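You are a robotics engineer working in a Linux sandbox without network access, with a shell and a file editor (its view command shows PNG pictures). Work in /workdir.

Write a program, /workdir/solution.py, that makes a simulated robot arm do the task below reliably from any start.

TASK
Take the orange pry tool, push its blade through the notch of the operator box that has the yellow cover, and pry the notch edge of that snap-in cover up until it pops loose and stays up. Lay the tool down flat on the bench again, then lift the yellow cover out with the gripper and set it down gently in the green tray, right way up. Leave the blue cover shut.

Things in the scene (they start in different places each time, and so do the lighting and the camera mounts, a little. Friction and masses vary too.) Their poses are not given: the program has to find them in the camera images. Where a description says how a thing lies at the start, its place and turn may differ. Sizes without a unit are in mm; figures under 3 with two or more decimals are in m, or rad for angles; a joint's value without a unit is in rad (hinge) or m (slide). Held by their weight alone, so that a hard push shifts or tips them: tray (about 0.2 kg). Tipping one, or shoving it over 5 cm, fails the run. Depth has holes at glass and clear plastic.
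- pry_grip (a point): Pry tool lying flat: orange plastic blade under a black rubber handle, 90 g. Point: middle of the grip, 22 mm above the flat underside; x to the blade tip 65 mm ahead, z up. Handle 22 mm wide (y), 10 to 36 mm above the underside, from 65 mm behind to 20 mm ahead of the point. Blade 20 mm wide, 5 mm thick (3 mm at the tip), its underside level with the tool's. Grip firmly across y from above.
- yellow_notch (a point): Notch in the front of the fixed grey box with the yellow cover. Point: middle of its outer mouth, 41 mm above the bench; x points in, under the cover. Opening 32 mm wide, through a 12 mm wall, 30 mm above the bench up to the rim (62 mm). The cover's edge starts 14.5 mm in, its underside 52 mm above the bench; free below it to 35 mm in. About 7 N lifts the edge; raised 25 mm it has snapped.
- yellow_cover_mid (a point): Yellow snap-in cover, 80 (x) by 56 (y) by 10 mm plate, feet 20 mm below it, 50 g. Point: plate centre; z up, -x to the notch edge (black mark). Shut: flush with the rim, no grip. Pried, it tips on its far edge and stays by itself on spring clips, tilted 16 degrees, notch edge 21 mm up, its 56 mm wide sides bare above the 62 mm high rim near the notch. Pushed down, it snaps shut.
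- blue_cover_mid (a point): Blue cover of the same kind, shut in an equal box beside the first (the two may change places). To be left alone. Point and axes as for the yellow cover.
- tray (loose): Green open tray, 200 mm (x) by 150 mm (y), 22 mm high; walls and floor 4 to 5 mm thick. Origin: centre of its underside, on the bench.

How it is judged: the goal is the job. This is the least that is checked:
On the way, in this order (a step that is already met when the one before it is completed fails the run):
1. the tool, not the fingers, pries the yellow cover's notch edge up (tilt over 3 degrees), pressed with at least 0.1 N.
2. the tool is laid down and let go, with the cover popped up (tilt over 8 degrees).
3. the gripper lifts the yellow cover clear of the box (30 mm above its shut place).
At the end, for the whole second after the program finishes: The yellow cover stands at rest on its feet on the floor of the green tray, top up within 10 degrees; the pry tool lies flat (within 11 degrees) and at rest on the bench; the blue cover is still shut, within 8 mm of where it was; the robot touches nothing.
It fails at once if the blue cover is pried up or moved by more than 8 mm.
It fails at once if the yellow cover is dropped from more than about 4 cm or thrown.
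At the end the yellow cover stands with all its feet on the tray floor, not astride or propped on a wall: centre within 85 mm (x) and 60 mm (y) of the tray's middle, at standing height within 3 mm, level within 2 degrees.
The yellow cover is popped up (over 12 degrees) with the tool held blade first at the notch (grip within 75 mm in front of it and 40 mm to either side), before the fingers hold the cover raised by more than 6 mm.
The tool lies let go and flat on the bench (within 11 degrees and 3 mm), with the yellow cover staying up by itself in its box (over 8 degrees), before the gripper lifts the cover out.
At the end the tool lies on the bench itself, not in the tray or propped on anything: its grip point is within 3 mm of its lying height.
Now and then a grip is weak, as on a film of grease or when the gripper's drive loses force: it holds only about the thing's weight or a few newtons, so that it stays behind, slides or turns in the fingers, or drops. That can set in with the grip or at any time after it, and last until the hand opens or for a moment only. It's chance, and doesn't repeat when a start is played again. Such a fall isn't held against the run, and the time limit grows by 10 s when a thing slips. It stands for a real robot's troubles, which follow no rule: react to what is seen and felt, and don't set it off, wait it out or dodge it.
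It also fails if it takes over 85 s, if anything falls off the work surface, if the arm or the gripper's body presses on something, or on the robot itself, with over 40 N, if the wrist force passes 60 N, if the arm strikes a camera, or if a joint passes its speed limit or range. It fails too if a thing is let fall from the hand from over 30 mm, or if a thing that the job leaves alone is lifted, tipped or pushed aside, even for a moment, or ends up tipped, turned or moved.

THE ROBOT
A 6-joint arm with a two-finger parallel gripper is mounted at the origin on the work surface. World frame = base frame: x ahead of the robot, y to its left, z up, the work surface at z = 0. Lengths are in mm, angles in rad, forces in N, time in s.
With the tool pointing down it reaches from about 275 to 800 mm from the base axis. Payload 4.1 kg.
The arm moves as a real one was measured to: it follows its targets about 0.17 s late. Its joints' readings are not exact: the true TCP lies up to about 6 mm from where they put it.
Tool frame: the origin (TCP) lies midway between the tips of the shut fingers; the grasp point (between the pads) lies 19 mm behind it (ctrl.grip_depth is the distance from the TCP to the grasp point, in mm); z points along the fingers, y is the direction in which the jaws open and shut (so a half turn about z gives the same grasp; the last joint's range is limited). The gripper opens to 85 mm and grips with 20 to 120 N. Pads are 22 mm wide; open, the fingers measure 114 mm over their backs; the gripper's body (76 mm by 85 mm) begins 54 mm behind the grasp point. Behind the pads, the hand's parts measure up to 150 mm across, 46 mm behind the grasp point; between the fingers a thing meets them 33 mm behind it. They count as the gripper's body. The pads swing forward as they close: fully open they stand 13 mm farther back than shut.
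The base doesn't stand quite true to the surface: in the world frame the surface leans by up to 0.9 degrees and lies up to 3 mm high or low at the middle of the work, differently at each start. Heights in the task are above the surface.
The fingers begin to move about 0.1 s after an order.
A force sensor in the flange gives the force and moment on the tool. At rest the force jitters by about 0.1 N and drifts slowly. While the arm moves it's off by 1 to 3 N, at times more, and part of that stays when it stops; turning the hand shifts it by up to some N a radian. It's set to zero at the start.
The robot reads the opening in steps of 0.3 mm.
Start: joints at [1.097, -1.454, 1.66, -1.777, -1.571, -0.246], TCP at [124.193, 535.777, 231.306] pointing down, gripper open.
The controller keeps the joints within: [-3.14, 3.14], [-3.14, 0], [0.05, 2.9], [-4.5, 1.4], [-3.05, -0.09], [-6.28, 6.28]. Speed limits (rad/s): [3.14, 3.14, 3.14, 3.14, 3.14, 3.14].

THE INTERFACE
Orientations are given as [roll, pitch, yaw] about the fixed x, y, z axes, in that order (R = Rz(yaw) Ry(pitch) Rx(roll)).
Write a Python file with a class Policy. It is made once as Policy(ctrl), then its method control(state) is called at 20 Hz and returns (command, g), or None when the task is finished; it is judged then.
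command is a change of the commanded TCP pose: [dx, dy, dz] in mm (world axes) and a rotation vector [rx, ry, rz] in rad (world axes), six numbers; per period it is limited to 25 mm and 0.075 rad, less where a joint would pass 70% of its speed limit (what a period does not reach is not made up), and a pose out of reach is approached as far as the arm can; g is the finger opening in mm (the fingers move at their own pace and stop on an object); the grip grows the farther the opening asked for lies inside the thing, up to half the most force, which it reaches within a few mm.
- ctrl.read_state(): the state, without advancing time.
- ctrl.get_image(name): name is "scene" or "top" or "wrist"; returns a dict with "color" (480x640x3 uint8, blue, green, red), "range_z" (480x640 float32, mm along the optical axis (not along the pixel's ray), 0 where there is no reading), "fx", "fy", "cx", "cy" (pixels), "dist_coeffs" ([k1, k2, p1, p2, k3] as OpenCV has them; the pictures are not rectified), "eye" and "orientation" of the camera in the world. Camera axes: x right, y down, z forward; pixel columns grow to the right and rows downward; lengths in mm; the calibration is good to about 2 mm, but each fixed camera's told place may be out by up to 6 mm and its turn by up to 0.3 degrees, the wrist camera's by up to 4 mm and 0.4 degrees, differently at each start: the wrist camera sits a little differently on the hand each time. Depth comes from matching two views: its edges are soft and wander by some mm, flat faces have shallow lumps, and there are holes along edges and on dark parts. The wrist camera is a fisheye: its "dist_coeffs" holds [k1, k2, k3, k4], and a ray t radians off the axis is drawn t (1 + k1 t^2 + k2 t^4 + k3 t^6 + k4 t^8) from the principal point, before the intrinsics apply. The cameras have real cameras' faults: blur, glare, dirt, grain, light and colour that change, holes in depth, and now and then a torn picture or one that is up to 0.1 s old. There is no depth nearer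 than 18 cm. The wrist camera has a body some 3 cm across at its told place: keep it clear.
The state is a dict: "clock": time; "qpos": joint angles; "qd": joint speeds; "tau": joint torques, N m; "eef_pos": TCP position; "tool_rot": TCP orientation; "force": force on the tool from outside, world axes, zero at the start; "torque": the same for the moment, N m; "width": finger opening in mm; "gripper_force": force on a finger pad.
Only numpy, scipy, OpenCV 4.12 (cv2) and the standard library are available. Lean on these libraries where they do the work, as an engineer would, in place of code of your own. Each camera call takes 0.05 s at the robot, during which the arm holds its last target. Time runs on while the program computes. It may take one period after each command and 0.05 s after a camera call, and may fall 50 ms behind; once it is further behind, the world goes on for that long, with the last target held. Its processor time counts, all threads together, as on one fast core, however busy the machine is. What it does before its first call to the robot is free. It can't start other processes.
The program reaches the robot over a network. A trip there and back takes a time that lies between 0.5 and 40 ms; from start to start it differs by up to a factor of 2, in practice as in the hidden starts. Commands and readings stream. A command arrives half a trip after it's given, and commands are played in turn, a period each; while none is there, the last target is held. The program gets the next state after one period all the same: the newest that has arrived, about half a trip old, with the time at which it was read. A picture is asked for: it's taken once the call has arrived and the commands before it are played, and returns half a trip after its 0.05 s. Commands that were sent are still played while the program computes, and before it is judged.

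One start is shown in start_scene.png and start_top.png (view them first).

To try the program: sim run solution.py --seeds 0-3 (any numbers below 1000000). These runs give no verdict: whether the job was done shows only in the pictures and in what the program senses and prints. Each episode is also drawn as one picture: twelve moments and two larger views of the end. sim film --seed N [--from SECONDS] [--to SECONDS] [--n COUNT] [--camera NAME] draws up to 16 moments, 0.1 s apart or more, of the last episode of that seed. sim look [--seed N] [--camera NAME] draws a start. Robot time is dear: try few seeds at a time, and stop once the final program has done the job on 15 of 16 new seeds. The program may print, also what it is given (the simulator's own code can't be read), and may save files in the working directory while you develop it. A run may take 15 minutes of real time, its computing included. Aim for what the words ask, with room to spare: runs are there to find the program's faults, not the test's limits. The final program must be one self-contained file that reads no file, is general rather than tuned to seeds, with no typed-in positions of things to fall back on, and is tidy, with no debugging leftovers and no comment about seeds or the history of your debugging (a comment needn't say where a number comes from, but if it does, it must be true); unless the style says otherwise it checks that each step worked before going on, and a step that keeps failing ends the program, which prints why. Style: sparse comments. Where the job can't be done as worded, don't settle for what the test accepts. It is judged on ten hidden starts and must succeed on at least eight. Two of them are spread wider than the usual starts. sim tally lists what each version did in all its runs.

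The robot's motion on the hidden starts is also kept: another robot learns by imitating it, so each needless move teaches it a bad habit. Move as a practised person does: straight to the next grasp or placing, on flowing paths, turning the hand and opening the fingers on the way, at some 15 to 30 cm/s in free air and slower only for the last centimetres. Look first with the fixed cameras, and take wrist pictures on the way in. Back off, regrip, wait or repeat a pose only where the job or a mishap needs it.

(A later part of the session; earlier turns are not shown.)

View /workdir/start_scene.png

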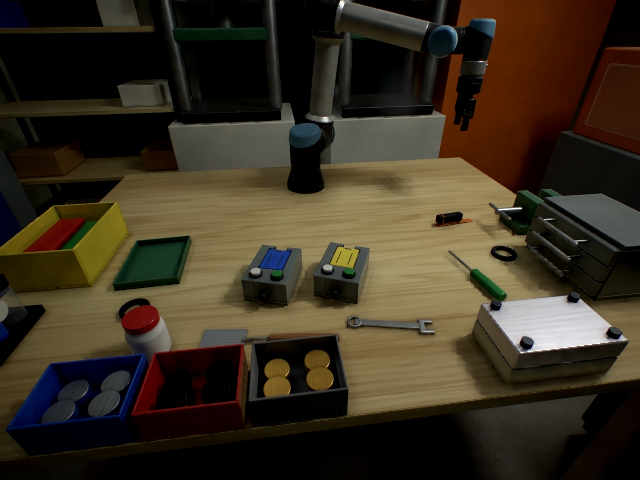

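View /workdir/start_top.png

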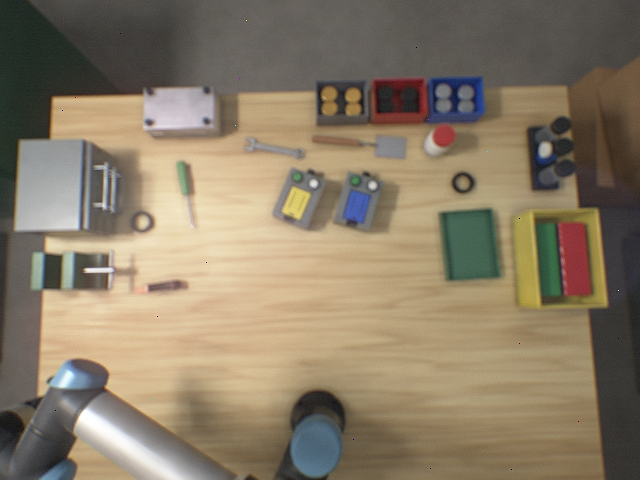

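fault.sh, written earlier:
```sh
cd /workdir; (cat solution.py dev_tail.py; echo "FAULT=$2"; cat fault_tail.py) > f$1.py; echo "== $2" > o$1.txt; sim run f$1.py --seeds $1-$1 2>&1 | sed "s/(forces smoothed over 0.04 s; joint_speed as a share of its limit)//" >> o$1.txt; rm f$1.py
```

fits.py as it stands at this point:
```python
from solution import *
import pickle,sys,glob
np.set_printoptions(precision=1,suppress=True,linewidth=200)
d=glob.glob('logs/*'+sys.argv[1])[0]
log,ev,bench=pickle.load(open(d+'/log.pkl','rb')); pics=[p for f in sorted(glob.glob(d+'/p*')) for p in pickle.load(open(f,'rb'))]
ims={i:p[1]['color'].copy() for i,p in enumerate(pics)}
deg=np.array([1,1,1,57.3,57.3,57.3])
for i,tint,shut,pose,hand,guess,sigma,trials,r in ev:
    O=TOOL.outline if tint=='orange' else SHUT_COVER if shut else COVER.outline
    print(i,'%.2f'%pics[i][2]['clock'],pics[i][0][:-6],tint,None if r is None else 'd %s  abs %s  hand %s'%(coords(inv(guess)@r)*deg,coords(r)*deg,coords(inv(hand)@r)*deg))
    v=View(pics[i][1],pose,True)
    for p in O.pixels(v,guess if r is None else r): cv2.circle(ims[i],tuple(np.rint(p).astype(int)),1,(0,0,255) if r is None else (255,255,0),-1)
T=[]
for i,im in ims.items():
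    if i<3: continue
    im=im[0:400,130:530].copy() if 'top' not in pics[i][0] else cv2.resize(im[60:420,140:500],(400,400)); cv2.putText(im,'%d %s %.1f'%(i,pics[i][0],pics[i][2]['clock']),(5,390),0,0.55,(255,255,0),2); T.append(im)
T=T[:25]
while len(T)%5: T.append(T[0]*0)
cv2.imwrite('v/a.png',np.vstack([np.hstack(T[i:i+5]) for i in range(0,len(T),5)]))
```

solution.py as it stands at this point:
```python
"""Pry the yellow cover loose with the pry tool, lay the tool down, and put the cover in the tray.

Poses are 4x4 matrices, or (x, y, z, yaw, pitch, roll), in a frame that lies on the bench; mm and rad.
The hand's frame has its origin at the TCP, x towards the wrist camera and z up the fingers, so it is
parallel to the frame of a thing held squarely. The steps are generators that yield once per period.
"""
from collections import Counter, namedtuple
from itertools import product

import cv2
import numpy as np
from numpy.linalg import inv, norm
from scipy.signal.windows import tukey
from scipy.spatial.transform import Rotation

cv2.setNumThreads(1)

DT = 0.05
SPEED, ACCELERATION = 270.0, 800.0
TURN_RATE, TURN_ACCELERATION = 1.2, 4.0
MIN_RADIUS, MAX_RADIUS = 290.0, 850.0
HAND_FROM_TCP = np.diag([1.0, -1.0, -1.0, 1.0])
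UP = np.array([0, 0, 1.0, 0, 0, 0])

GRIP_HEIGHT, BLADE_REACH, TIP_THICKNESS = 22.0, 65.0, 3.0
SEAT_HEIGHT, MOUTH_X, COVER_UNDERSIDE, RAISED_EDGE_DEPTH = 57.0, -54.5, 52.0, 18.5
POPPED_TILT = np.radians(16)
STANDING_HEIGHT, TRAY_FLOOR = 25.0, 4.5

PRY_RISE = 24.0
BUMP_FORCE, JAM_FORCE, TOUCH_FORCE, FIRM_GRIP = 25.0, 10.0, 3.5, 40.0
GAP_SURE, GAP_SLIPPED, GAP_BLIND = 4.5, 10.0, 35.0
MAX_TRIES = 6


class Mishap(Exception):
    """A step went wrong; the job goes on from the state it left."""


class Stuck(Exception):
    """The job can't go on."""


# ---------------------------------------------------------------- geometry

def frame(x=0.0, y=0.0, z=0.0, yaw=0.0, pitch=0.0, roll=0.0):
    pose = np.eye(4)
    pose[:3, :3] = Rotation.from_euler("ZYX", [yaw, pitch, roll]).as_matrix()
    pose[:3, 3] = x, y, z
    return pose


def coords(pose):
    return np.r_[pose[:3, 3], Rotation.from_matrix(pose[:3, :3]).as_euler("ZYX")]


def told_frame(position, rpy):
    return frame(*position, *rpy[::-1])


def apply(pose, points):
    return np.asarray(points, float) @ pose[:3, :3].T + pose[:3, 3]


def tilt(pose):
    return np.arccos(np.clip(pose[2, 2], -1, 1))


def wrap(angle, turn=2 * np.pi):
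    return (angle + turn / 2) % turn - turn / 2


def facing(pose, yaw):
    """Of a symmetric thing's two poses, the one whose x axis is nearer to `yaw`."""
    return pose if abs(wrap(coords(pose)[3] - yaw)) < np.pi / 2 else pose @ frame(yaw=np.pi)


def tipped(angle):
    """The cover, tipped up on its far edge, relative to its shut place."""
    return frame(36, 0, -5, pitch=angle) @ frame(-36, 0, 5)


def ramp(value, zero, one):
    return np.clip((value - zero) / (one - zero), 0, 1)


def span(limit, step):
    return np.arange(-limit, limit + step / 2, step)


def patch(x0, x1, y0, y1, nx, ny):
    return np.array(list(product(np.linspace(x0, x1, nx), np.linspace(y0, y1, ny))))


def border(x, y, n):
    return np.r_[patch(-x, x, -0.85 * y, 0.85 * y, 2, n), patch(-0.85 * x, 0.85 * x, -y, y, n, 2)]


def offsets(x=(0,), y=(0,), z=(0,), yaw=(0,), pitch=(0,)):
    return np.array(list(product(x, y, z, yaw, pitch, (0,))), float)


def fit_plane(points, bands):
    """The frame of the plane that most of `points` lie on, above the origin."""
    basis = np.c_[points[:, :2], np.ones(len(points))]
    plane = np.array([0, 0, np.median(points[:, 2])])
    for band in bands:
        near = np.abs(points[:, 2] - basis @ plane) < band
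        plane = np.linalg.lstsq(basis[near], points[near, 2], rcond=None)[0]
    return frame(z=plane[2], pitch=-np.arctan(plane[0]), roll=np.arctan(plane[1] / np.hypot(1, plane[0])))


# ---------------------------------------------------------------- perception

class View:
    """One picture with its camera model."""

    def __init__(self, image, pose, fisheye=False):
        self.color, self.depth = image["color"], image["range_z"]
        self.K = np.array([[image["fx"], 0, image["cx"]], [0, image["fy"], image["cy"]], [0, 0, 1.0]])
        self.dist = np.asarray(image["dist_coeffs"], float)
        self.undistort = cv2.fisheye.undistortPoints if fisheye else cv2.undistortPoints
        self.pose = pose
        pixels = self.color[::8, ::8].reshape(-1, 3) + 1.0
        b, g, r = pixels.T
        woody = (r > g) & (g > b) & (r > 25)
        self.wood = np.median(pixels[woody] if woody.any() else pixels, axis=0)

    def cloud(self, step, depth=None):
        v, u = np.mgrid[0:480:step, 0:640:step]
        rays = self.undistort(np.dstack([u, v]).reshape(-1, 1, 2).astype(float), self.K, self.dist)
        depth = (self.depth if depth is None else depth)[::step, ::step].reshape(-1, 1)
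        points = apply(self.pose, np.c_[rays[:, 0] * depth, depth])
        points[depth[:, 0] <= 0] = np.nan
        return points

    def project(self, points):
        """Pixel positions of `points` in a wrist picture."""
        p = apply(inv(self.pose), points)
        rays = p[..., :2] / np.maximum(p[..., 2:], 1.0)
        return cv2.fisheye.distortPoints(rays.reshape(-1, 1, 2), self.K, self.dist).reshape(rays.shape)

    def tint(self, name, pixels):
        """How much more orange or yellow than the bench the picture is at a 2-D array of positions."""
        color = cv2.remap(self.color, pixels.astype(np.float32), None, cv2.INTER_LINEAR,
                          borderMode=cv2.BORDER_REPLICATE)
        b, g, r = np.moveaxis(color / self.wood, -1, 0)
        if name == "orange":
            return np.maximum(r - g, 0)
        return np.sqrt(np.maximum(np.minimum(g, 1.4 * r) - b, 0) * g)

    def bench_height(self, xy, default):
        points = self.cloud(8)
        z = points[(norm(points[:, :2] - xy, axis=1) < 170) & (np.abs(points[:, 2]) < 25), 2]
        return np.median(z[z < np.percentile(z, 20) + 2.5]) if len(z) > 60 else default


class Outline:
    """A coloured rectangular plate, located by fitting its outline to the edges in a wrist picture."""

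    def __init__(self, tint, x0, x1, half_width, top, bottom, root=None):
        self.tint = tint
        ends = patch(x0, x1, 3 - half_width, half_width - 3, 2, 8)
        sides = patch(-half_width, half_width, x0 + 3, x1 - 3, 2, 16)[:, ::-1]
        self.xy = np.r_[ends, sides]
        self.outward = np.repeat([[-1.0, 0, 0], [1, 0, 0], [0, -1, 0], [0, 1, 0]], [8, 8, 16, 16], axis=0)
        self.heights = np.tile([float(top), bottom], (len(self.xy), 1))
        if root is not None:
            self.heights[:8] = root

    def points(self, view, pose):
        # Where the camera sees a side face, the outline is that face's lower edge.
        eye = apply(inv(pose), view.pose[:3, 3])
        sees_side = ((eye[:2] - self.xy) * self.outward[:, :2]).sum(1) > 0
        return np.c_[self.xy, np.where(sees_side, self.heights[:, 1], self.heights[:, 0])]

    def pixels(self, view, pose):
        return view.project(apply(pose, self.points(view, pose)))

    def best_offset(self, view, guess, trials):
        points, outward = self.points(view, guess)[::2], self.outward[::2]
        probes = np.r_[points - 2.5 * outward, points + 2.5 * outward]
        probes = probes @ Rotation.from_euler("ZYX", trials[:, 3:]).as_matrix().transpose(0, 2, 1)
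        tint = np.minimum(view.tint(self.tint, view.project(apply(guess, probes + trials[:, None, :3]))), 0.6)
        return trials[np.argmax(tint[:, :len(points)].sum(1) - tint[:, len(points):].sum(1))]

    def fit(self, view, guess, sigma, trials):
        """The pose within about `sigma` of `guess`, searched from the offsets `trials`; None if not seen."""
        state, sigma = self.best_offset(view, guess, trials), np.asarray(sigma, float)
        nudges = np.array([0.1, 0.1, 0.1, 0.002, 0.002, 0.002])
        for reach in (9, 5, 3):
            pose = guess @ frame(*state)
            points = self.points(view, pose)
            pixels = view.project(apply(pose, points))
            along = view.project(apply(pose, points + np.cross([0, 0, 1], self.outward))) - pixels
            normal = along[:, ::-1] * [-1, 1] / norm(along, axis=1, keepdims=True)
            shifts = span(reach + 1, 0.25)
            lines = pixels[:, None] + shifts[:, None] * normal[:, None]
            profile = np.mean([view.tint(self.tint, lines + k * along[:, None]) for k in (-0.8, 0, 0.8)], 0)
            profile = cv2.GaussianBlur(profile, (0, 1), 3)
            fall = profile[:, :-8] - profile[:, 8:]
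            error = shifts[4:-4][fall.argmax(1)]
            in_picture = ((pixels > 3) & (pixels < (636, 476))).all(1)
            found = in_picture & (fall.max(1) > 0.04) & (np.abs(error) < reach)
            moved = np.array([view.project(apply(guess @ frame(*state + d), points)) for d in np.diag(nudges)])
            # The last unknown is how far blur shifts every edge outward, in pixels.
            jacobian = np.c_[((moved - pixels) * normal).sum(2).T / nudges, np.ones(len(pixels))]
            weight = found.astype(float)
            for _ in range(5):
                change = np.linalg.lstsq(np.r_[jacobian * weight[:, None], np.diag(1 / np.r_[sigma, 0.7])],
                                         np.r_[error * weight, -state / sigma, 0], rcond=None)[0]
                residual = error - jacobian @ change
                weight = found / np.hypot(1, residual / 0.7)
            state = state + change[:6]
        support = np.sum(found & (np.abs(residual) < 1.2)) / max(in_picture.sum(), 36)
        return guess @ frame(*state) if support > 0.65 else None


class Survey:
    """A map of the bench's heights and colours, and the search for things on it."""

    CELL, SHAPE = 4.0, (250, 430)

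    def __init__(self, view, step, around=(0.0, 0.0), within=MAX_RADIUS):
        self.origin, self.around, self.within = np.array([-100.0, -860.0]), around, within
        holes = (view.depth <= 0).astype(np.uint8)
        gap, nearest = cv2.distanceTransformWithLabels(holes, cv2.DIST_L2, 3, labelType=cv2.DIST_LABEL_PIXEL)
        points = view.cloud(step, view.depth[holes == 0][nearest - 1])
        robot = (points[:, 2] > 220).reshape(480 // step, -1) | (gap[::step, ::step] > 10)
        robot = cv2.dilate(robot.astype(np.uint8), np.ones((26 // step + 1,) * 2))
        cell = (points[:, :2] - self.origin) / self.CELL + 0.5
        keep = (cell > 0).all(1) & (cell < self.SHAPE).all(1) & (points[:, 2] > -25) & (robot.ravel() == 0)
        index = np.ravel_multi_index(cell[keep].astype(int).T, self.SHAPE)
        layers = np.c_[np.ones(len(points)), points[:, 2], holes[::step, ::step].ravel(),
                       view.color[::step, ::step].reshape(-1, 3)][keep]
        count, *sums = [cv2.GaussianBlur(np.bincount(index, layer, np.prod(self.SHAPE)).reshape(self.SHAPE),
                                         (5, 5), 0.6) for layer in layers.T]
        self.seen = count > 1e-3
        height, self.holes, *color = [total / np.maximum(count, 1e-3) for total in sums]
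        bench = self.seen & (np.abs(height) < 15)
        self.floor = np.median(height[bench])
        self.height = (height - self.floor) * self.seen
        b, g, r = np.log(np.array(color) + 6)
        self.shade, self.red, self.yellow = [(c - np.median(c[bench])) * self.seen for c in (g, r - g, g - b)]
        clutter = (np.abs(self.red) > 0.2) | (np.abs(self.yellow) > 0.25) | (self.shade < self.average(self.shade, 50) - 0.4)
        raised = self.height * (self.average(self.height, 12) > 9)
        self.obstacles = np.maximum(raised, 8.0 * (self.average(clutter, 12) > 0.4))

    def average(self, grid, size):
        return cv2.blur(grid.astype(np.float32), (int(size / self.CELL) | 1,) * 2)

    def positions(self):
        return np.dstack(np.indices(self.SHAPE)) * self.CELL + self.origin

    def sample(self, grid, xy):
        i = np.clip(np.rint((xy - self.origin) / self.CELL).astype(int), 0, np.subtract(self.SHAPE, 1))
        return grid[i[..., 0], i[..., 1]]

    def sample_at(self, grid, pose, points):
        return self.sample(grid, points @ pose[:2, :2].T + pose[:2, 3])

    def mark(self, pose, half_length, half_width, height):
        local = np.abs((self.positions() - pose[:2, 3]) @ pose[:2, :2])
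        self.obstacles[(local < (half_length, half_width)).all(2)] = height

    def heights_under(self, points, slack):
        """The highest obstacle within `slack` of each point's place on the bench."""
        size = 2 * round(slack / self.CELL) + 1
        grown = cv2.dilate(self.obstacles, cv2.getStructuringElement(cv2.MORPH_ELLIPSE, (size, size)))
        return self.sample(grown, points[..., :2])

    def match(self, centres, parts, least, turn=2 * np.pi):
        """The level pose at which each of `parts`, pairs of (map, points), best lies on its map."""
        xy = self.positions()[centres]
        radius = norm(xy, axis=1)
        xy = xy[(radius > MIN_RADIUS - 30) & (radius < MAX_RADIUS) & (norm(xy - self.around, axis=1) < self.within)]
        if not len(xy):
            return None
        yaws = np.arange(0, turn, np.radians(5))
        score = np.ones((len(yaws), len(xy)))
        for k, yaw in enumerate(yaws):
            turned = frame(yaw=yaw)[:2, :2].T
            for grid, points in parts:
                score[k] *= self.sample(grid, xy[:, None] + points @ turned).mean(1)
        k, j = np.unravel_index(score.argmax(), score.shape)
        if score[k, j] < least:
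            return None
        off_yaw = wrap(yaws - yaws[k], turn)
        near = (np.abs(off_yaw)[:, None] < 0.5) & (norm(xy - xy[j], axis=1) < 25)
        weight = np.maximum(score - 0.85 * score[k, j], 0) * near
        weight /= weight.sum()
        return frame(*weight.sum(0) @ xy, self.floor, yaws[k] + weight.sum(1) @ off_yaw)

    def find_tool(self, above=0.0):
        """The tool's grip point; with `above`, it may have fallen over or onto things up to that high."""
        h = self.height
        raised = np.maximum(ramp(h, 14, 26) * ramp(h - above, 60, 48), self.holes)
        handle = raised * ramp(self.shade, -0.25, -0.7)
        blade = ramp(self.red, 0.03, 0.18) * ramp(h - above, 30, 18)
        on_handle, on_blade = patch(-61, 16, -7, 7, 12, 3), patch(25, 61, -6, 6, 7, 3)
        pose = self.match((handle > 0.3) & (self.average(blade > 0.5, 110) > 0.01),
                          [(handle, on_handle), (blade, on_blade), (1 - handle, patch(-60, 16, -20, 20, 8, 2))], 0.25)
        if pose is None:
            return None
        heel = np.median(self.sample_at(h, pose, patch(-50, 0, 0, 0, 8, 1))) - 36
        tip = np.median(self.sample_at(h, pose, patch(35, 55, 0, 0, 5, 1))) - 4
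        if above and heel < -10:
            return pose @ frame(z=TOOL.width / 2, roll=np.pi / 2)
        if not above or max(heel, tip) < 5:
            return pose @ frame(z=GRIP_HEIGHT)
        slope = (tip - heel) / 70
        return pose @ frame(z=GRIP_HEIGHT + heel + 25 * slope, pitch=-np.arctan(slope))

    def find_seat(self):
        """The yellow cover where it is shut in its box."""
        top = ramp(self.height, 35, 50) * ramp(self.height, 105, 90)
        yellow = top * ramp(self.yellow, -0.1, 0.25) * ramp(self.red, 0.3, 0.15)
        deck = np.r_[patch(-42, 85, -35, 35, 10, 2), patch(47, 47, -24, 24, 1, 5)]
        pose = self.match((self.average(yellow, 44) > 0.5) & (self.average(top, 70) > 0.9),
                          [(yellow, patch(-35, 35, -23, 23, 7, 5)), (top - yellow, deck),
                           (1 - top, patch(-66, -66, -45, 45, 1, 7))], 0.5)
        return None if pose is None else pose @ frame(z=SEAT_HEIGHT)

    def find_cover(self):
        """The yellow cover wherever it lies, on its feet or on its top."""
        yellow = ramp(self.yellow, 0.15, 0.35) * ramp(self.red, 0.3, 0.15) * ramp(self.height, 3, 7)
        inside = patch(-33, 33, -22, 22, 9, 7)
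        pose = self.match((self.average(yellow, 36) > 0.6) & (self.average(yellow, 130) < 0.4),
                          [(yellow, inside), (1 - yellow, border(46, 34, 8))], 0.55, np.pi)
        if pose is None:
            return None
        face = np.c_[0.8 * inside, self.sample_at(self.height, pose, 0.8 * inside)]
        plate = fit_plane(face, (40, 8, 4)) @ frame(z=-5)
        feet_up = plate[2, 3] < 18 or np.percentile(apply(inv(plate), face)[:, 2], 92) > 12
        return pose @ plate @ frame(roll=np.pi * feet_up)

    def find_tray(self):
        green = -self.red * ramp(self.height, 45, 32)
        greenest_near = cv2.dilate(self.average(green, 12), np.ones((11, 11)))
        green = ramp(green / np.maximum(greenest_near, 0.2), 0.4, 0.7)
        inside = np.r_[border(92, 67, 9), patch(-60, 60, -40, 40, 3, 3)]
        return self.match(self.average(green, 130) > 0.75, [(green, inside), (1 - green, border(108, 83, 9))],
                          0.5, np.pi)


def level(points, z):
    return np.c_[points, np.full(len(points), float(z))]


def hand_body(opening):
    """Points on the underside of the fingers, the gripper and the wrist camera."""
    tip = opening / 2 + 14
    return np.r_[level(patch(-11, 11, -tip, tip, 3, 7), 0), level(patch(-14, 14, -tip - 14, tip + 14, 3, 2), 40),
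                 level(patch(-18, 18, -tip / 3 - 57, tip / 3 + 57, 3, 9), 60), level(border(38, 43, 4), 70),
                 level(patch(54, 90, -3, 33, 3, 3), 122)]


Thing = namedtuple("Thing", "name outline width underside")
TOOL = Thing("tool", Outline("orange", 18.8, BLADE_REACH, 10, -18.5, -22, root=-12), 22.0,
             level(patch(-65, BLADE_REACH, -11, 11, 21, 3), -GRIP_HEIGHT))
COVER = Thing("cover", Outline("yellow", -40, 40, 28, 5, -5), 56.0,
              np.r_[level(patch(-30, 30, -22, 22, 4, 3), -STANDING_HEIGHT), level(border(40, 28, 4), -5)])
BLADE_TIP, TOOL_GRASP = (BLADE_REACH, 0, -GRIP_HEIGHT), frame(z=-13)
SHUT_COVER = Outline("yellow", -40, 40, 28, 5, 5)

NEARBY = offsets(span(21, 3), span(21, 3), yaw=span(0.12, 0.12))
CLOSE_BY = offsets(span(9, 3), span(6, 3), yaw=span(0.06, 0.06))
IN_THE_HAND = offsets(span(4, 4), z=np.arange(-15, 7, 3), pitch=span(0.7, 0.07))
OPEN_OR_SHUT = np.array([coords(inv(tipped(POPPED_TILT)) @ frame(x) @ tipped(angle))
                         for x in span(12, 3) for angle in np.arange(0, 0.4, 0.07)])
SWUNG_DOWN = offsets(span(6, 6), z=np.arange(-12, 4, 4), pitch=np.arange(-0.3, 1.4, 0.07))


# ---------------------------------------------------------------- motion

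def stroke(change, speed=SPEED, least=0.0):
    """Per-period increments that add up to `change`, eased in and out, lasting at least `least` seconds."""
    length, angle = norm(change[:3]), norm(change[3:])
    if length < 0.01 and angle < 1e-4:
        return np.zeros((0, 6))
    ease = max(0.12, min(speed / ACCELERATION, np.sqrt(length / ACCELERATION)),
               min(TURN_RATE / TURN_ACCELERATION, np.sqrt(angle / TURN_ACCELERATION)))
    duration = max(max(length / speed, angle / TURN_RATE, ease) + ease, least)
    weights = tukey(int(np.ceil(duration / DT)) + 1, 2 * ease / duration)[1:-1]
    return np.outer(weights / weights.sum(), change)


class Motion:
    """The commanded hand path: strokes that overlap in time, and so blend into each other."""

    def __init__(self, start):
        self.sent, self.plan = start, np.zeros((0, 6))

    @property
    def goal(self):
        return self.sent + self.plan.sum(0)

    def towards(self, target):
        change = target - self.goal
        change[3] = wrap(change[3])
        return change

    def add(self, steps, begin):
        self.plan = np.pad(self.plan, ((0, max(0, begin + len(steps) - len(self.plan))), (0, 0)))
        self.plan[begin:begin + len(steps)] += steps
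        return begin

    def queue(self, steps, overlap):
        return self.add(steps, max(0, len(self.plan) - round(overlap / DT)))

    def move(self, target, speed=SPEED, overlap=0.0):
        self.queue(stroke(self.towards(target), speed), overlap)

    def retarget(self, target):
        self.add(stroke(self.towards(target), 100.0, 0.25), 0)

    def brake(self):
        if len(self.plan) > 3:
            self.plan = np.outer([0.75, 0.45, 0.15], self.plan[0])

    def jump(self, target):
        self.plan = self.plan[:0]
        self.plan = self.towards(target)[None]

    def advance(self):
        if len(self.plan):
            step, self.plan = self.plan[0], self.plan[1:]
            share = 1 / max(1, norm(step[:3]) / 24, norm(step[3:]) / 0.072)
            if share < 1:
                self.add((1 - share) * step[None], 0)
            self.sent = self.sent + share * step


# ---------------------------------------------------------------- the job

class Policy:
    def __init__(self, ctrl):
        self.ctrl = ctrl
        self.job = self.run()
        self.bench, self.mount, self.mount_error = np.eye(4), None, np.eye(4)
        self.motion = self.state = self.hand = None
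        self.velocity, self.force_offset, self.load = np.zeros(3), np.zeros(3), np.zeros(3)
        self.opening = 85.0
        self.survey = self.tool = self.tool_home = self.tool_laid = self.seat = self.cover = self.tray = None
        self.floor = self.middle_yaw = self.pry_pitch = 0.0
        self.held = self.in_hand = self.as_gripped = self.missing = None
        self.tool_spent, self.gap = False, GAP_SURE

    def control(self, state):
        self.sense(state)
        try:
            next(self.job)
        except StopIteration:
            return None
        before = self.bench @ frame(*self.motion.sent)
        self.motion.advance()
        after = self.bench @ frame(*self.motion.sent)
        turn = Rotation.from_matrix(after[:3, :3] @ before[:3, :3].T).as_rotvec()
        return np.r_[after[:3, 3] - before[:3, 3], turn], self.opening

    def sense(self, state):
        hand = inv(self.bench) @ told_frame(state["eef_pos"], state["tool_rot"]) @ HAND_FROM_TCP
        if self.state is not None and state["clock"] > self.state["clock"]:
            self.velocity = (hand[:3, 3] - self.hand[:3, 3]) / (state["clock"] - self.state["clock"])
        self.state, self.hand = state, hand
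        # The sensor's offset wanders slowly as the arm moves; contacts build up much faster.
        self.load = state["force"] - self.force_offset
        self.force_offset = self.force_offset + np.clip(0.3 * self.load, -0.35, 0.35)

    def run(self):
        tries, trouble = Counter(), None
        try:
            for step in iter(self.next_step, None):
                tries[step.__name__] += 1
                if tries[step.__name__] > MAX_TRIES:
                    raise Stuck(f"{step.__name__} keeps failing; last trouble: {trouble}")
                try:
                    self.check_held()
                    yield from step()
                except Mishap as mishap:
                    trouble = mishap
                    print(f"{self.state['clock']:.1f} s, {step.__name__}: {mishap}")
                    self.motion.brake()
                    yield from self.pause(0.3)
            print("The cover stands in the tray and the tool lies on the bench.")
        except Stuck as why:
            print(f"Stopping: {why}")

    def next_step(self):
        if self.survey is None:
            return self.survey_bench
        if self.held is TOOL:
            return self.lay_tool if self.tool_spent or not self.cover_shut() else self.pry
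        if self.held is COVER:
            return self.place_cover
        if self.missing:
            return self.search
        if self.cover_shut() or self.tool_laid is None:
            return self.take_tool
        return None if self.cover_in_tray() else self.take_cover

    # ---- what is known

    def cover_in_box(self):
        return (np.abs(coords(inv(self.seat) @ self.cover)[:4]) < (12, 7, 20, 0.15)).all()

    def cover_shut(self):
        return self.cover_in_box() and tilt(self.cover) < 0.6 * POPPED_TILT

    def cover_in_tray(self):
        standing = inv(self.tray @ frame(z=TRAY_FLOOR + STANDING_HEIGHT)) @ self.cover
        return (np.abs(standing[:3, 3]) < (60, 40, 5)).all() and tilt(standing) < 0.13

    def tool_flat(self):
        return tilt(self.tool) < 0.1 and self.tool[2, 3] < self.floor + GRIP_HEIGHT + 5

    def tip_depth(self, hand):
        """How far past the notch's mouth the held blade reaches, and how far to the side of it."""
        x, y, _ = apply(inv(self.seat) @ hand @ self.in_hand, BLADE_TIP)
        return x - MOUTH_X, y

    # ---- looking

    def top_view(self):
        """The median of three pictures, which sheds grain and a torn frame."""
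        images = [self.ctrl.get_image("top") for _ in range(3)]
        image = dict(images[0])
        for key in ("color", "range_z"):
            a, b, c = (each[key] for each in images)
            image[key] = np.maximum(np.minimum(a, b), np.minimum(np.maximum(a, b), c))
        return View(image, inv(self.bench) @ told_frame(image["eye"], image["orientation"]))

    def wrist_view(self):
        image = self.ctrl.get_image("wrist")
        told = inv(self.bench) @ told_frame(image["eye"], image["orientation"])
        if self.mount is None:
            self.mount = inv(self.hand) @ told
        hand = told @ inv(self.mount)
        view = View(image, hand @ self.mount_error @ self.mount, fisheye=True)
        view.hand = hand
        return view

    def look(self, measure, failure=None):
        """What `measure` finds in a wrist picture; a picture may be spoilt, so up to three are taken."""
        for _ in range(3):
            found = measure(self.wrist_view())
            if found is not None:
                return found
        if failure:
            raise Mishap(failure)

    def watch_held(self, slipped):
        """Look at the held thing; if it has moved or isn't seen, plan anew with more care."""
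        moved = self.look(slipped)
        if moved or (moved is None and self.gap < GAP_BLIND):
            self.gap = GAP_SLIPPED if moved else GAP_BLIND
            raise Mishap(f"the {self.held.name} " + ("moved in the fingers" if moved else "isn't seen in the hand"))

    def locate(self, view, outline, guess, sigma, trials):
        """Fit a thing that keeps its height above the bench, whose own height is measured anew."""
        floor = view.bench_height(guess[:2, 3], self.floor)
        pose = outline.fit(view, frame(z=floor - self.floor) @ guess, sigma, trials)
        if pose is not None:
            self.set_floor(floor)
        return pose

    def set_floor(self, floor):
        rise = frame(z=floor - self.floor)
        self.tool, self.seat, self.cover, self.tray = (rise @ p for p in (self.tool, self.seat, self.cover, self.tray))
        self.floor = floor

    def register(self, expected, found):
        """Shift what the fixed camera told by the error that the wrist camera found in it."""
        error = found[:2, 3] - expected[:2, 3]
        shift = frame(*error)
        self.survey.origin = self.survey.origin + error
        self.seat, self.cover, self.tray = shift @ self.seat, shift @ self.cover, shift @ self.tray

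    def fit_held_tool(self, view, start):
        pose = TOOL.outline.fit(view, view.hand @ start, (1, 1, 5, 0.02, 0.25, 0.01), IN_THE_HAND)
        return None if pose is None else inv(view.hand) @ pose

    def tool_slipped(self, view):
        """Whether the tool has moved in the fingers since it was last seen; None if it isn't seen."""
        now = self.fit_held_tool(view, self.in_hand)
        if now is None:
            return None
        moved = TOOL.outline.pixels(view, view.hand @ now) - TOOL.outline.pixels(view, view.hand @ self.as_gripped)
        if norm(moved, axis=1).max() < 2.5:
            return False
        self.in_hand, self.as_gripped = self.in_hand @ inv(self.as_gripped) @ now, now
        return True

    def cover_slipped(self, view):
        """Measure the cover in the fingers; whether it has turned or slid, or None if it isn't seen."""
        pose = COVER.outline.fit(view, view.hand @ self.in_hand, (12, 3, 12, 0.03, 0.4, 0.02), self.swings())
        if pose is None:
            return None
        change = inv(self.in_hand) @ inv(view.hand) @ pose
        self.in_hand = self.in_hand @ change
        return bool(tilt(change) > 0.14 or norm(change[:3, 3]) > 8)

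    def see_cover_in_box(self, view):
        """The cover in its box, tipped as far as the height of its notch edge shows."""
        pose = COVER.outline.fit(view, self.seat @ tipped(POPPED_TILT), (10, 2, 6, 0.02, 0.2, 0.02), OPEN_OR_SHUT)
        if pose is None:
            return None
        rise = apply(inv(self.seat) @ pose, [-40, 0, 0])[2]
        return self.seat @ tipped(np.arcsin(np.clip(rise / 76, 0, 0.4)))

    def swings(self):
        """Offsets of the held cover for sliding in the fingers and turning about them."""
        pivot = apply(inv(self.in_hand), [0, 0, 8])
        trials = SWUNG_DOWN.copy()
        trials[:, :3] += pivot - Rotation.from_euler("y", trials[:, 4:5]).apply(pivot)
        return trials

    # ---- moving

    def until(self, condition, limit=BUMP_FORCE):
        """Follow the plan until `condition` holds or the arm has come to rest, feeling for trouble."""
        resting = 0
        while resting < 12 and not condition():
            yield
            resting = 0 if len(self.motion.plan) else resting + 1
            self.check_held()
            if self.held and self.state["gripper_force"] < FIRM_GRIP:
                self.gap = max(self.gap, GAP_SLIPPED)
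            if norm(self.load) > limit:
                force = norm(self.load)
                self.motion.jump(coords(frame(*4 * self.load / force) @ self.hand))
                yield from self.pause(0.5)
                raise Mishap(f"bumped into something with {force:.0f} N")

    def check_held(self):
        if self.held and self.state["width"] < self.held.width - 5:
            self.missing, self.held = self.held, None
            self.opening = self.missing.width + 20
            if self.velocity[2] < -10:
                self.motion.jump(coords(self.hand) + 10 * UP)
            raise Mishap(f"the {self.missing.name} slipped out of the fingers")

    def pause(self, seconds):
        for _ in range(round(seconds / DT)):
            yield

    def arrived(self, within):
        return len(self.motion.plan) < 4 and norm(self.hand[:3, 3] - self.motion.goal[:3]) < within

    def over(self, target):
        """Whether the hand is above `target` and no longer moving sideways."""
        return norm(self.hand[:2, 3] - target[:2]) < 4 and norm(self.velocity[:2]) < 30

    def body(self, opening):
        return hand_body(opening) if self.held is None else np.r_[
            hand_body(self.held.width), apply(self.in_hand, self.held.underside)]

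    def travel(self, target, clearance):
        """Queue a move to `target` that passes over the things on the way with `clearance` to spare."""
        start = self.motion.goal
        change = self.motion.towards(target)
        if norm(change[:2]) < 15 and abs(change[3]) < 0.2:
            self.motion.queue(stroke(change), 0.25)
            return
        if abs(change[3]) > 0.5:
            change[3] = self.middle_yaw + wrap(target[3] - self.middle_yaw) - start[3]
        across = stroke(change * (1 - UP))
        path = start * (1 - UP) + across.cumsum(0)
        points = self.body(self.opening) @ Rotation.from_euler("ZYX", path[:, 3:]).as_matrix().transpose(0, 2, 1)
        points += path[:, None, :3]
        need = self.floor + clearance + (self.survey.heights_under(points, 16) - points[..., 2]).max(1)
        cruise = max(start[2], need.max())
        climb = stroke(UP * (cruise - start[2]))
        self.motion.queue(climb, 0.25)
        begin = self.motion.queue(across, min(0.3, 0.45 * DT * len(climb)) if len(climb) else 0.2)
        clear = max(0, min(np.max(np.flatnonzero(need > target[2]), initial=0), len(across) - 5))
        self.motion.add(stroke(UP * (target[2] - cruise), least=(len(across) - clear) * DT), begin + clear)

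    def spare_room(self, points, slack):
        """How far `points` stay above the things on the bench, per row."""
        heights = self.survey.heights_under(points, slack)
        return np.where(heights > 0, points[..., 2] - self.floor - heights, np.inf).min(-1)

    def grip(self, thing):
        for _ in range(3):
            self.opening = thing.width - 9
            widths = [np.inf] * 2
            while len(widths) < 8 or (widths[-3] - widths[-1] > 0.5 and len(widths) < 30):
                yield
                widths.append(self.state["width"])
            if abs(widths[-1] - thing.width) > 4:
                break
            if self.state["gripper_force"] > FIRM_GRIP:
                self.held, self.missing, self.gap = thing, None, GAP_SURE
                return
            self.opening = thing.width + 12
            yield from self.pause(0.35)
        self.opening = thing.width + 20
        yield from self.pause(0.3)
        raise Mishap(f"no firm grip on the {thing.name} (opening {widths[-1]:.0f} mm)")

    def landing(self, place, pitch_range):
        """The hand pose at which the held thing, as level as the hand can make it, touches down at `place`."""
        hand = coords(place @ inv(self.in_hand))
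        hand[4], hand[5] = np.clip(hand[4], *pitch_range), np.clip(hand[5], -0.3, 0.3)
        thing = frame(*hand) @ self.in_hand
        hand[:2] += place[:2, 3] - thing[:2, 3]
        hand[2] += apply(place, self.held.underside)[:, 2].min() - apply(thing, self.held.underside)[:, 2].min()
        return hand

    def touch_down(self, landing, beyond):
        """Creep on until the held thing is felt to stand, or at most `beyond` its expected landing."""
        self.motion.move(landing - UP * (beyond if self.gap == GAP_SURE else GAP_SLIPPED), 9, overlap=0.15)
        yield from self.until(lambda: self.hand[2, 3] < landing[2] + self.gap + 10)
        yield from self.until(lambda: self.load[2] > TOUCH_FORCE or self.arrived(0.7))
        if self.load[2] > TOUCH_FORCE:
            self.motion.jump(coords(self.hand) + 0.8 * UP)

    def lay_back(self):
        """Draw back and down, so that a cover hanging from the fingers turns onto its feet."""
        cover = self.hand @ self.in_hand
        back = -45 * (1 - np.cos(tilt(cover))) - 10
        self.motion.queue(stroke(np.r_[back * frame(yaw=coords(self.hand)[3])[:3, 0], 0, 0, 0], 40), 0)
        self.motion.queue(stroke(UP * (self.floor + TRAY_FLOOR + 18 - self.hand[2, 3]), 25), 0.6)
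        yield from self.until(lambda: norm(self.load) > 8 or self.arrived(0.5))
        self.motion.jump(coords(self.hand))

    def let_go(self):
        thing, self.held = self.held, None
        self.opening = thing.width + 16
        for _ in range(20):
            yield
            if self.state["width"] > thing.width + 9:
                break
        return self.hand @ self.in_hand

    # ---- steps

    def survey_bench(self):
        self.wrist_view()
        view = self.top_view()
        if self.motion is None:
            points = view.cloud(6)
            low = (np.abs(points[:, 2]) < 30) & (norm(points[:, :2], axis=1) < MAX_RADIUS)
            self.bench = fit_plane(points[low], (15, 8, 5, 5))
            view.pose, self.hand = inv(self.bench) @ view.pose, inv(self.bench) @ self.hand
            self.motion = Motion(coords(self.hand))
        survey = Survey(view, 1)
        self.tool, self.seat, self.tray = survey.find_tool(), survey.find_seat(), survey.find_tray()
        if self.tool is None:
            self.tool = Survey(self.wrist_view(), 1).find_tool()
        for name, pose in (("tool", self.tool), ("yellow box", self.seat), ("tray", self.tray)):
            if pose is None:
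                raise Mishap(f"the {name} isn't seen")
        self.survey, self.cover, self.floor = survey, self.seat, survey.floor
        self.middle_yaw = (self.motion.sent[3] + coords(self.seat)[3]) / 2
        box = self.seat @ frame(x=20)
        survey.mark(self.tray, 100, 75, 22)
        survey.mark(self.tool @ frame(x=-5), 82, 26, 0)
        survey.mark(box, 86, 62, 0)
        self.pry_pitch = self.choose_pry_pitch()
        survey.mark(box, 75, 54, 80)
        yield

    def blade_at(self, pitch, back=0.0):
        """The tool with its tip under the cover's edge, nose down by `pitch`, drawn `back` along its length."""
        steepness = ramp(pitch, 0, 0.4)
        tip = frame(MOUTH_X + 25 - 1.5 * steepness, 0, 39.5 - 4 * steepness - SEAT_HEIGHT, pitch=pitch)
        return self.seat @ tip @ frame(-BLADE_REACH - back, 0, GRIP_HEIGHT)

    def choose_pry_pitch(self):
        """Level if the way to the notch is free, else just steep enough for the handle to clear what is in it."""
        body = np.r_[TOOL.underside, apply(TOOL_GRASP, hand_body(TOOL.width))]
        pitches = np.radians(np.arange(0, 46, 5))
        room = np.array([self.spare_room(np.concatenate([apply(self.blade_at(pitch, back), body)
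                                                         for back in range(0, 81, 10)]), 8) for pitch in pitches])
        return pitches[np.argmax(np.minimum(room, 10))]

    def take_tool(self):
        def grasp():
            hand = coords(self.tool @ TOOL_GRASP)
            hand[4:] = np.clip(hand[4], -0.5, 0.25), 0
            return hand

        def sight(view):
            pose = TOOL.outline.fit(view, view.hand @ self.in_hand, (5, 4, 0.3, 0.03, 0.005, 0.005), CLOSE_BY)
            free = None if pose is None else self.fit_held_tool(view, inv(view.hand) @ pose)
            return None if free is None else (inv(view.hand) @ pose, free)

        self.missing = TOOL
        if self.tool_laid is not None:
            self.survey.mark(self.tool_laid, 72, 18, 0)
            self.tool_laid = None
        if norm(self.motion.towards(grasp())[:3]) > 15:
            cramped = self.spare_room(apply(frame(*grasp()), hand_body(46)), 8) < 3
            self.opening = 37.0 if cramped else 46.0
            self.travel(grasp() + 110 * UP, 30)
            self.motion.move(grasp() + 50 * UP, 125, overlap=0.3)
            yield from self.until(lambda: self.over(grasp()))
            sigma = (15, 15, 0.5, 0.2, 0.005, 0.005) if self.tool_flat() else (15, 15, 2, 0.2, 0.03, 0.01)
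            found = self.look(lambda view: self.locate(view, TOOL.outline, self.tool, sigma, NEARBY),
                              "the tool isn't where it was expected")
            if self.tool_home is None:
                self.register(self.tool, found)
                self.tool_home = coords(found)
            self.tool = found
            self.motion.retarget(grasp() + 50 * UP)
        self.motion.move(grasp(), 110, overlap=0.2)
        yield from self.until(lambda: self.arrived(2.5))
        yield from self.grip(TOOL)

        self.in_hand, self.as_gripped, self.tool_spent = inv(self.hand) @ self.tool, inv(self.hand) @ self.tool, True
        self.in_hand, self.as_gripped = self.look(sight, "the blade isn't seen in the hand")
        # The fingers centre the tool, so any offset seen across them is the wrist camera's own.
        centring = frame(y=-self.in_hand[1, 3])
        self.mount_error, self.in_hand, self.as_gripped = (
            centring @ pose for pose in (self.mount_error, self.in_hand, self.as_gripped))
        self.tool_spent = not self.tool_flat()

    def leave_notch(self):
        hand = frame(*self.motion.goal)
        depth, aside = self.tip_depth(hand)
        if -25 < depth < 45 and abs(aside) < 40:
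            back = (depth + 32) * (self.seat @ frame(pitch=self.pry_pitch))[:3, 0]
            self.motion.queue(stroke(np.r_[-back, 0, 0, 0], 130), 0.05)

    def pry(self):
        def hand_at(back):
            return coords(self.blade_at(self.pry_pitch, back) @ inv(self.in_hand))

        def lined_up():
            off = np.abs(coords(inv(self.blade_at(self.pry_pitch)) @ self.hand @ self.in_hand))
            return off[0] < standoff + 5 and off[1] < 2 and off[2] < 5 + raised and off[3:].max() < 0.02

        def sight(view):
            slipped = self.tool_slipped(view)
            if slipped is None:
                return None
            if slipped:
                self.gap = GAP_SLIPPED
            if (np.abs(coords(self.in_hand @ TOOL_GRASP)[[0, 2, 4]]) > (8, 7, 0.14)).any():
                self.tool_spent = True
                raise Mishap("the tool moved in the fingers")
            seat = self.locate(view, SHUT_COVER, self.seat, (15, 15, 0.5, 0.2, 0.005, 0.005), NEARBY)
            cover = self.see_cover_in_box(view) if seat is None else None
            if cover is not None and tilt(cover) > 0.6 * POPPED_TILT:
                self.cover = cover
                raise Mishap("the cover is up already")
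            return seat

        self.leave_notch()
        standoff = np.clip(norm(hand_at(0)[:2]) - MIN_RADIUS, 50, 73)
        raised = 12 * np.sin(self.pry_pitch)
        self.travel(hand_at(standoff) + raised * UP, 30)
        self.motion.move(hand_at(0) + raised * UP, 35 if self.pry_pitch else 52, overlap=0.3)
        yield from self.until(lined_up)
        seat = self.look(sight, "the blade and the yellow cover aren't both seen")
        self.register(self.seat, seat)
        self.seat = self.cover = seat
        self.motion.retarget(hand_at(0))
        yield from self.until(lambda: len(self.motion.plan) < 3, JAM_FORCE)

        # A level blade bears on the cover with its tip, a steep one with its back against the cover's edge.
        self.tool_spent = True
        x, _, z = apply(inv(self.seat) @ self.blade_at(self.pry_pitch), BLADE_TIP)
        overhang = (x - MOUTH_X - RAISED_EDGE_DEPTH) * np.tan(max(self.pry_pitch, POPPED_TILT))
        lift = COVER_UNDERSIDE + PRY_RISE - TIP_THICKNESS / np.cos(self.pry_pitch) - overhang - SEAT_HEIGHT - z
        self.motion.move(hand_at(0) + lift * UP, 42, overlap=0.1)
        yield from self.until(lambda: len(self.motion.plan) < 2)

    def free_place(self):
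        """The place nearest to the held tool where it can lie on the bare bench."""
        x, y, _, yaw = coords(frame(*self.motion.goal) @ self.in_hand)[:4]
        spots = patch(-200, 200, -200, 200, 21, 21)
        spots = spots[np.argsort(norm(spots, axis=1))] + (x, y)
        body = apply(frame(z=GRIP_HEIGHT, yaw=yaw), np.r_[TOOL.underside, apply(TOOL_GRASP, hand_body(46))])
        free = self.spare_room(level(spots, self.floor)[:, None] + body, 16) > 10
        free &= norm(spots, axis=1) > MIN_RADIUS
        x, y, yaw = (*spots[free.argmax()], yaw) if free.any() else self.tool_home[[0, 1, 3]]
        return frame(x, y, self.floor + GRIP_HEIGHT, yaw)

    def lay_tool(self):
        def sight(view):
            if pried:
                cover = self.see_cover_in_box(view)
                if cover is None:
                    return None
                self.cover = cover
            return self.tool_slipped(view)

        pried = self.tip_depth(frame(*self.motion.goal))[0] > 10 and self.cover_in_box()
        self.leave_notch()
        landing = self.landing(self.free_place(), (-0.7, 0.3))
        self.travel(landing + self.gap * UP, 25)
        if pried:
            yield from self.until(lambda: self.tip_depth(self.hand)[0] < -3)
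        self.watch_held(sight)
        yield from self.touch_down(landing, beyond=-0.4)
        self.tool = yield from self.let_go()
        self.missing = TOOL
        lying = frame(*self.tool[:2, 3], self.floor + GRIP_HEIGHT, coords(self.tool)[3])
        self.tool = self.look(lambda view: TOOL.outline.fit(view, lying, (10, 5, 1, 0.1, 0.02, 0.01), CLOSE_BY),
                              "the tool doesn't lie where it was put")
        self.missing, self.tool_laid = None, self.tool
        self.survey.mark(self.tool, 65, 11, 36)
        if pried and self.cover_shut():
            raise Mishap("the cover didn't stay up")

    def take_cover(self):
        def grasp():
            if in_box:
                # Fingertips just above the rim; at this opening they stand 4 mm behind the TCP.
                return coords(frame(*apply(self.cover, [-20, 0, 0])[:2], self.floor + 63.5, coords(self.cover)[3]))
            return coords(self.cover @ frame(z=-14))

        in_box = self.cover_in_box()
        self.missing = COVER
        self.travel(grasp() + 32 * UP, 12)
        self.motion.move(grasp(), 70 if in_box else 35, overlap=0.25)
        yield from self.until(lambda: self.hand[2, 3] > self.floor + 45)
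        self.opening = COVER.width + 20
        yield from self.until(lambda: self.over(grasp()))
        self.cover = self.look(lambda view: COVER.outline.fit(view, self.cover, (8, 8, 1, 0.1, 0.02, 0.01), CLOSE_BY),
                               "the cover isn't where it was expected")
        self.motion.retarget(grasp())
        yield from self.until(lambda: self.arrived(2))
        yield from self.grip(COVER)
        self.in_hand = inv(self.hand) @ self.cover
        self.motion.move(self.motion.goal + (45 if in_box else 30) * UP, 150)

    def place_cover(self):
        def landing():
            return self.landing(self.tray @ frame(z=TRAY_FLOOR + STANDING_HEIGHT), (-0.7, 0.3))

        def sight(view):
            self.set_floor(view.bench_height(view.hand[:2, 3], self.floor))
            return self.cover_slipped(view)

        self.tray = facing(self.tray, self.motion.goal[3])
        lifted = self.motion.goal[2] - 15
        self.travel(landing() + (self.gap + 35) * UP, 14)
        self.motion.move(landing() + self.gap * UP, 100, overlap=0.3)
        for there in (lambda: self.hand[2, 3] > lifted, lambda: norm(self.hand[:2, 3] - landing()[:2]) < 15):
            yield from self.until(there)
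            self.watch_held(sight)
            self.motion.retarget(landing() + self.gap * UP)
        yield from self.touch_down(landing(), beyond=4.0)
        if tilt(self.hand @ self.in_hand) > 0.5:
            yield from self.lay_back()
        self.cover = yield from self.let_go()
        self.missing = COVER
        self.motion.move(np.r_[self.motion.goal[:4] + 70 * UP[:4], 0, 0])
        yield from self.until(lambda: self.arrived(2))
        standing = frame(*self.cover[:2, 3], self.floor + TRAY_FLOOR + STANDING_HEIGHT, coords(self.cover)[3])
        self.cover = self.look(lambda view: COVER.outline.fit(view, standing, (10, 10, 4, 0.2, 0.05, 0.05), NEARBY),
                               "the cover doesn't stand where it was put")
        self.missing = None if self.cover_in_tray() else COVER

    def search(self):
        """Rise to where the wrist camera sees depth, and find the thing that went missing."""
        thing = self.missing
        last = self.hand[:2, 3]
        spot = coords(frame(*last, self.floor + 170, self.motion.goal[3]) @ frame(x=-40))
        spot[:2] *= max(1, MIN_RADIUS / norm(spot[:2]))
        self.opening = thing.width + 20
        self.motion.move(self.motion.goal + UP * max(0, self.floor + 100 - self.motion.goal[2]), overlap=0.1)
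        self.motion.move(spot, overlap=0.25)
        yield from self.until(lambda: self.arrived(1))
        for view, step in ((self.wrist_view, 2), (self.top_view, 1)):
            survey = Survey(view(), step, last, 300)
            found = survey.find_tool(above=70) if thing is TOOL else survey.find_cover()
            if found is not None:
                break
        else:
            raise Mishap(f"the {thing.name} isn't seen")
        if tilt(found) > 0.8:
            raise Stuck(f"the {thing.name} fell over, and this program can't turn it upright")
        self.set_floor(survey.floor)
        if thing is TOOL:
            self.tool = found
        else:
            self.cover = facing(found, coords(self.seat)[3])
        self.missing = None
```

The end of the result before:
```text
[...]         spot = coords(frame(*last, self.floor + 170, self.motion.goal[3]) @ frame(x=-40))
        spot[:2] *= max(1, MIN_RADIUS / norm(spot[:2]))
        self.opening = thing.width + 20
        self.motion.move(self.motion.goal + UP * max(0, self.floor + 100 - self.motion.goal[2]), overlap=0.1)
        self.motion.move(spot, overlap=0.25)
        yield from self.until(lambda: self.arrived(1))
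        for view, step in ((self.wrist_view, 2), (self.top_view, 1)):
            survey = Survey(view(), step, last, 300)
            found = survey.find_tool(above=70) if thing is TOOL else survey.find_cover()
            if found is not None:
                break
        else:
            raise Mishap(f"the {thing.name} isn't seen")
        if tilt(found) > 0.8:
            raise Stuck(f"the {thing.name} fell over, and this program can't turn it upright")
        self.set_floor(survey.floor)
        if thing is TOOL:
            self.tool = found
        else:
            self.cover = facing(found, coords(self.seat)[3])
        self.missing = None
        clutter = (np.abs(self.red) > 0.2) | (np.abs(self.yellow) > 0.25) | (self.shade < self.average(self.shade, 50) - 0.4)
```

```bash
cd /workdir; python3 - <<'E'
s=open('solution.py').read()
def rep(a,b,n=1):
    global s
    assert s.count(a)==n,(a,s.count(a)); s=s.replace(a,b)
rep("= 25.0, 10.0, 3.5, 40.0","= 25.0, 14.0, 3.5, 40.0")
rep('''            return off[0] < standoff + 5 and off[1] < 2 and off[2] < 5 + raised and off[3:].max() < 0.02
''','''            return off[0] < standoff - 25 or (off < (standoff + 5, 2, 5 + raised, 0.02, 0.02, 0.02)).all()
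''')
rep("35 if self.pry_pitch else 52, overlap=0.3)","35 if self.pry_pitch > 0.2 else standoff - 20, overlap=0.3)")
rep('''    def body(self, opening):
        return hand_body(opening) if self.held is None else np.r_[
            hand_body(self.held.width), apply(self.in_hand, self.held.underside)]
''','''    def body(self):
        if self.held is None:
            return hand_body(self.opening)
        return np.r_[hand_body(self.held.width), apply(self.in_hand, self.held.underside)]
''')
rep("self.body(self.opening)","self.body()")
rep('''        clutter = (np.abs(self.red) > 0.2) | (np.abs(self.yellow) > 0.25) | (self.shade < self.average(self.shade, 50) - 0.4)
''','''        dark_spot = self.shade < self.average(self.shade, 50) - 0.4
        clutter = dark_spot | (np.abs(self.red) > 0.2) | (np.abs(self.yellow) > 0.25)
''')
rep('''    """One picture with its camera model."""

    def __init__(self, image, pose, fisheye=False):''','''    """One picture with its camera model; a wrist picture is a fisheye's and comes with the hand's pose."""

    def __init__(self, image, pose, hand=None):''')
rep('''cv2.fisheye.undistortPoints if fisheye else cv2.undistortPoints
        self.pose = pose''','''cv2.undistortPoints if hand is None else cv2.fisheye.undistortPoints
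        self.pose, self.hand = pose, hand''')
rep('''        if self.mount is None:
            self.mount = inv(self.hand) @ told
        hand = told @ inv(self.mount)
        view = View(image, hand @ self.mount_error @ self.mount, fisheye=True)
        view.hand = hand
        return view
''','''        hand = told @ inv(self.mount)
        return View(image, hand @ self.mount_error @ self.mount, hand)
''')
rep('''        self.wrist_view()
        view = self.top_view()
        if self.motion is None:
''','''        view = self.top_view()
        if self.motion is None:
            wrist = self.ctrl.get_image("wrist")
            self.mount = inv(self.hand) @ told_frame(wrist["eye"], wrist["orientation"])
''')
rep("    def landing(self, place, pitch_range):","    def landing(self, place):")
rep("np.clip(hand[4], *pitch_range)","np.clip(hand[4], -0.7, 0.3)")
rep(", (-0.7, 0.3))",")",2)
rep('''        self.in_hand, self.as_gripped, self.tool_spent = inv(self.hand) @ self.tool, inv(self.hand) @ self.tool, True
''','''        self.in_hand = self.as_gripped = inv(self.hand) @ self.tool
        self.tool_spent = True
''')
s=s.replace("tool_spent","must_lay_tool")
open('solution.py','w').write(s)
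E
sed -i 's/if i<3: continue/if i<2 or i==3: continue/' fits.py
rm -r logs/r*; bash fault.sh 16 "('pry',0.0,0,0.6)" & bash fault.sh 20 "('lay_tool',-0.0,0,0.3)" & bash fault.sh 19 "('place_cover',0.1,0.6,0.95)" & bash fault.sh 22 "('place_cover',0.25,0,0.3)" & wait; cat o16.txt o20.txt o19.txt o22.txt
```

```text
== ('pry',0.0,0,0.6)
seed 16: ran (21.9 s, 0.23 s of it while the program computed)
  peaks : {'wrist_N': 11.15, 'joint_speed': 0.42}
  printed:
    0.0 survey_bench; 0.5 take_tool; 3.5 pry; FAULT on at 3.5 [420.  362.3  15.8   2.4   0.   -0. ]
    4.3 s, pry: the tool slipped out of the fingers
    4.6 search; 5.7 take_tool; 8.0 pry; 12.3 lay_tool; 14.0 take_cover; 16.1 place_cover; 20.5 end; The cover stands in the tray and the tool lies on the bench.
    tool0 [420. 362.] log /workdir/logs/r1799216785_13778 mount y -1.1
seed 16 drawn, picture: /workdir/pics/film_101_16.png
1 run
== ('lay_tool',-0.0,0,0.3)
seed 20: ran (26.84 s, 0.35 s of it while the program computed)
  peaks : {'wrist_N': 10.52, 'joint_speed': 0.53}
  printed:
    0.0 survey_bench; 0.6 take_tool; 4.0 pry; 4.5 s, pry: the tool slipped out of the fingers
    4.8 search; 6.0 take_tool; 7.9 pry; 13.2 lay_tool; FAULT on at 13.2 [ 4.361e+02  1.801e+02  7.360e+01 -2.000e-01 -0.000e+00  0.000e+00]
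    13.7 s, lay_tool: the tool isn't seen in the hand
    14.2 lay_tool; 14.2 s, lay_tool: the tool slipped out of the fingers
    14.5 search; 15.5 take_tool; 17.6 lay_tool; 19.1 take_cover; 21.2 place_cover; 25.5 end; The cover stands in the tray and the tool lies on the bench.
    tool0 [390. 250.] log /workdir/logs/r1799216785_13775 mount y -0.2
seed 20 drawn, picture: /workdir/pics/film_102_20.png
1 run
== ('place_cover',0.1,0.6,0.95)
seed 19: ran (7.8 s, 0.21 s of it while the program computed)
  peaks : {'wrist_N': 5.67, 'joint_speed': 0.54}
  printed:
    0.0 survey_bench; 0.5 take_tool; 3.6 pry; 3.6 s, pry: the blade and the yellow cover aren't both seen
    4.1 pry; 4.1 s, pry: the blade and the yellow cover aren't both seen
    4.6 pry; 4.6 s, pry: the blade and the yellow cover aren't both seen
    5.1 pry; 5.1 s, pry: the blade and the yellow cover aren't both seen
    5.5 pry; 5.5 s, pry: the blade and the yellow cover aren't both seen
    6.0 pry; 6.0 s, pry: the blade and the yellow cover aren't both seen
    6.5 pry; Stopping: pry keeps failing; last trouble: the blade and the yellow cover aren't both seen
    tool0 [446. 321.] log /workdir/logs/r1799216785_13773 mount y -2.6
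seed 19 drawn, picture: /workdir/pics/film_100_19.png
1 run
== ('place_cover',0.25,0,0.3)
seed 22: ran (26.41 s, 0.28 s of it while the program computed)
  peaks : {'wrist_N': 31.62, 'joint_speed': 0.44}
  printed:
    0.0 survey_bench; 0.6 take_tool; 4.9 pry; 9.3 lay_tool; 9.8 s, lay_tool: the tool moved in the fingers
    10.2 lay_tool; 11.4 take_cover; 13.6 place_cover; FAULT on at 13.9 [6.369e+02 1.610e+02 7.050e+01 5.000e-01 0.000e+00 0.000e+00]
    14.1 s, place_cover: the cover moved in the fingers
    14.4 place_cover; 14.4 s, place_cover: the cover slipped out of the fingers
    14.7 search; 15.5 take_cover; 17.8 s, take_cover: bumped into something with 27 N
    18.1 search; 19.1 take_cover; 20.7 place_cover; 25.1 end; The cover stands in the tray and the tool lies on the bench.
    tool0 [439. 299.] log /workdir/logs/r1799216785_13782 mount y 0.0
seed 22 drawn, picture: /workdir/pics/film_103_22.png
1 run
```

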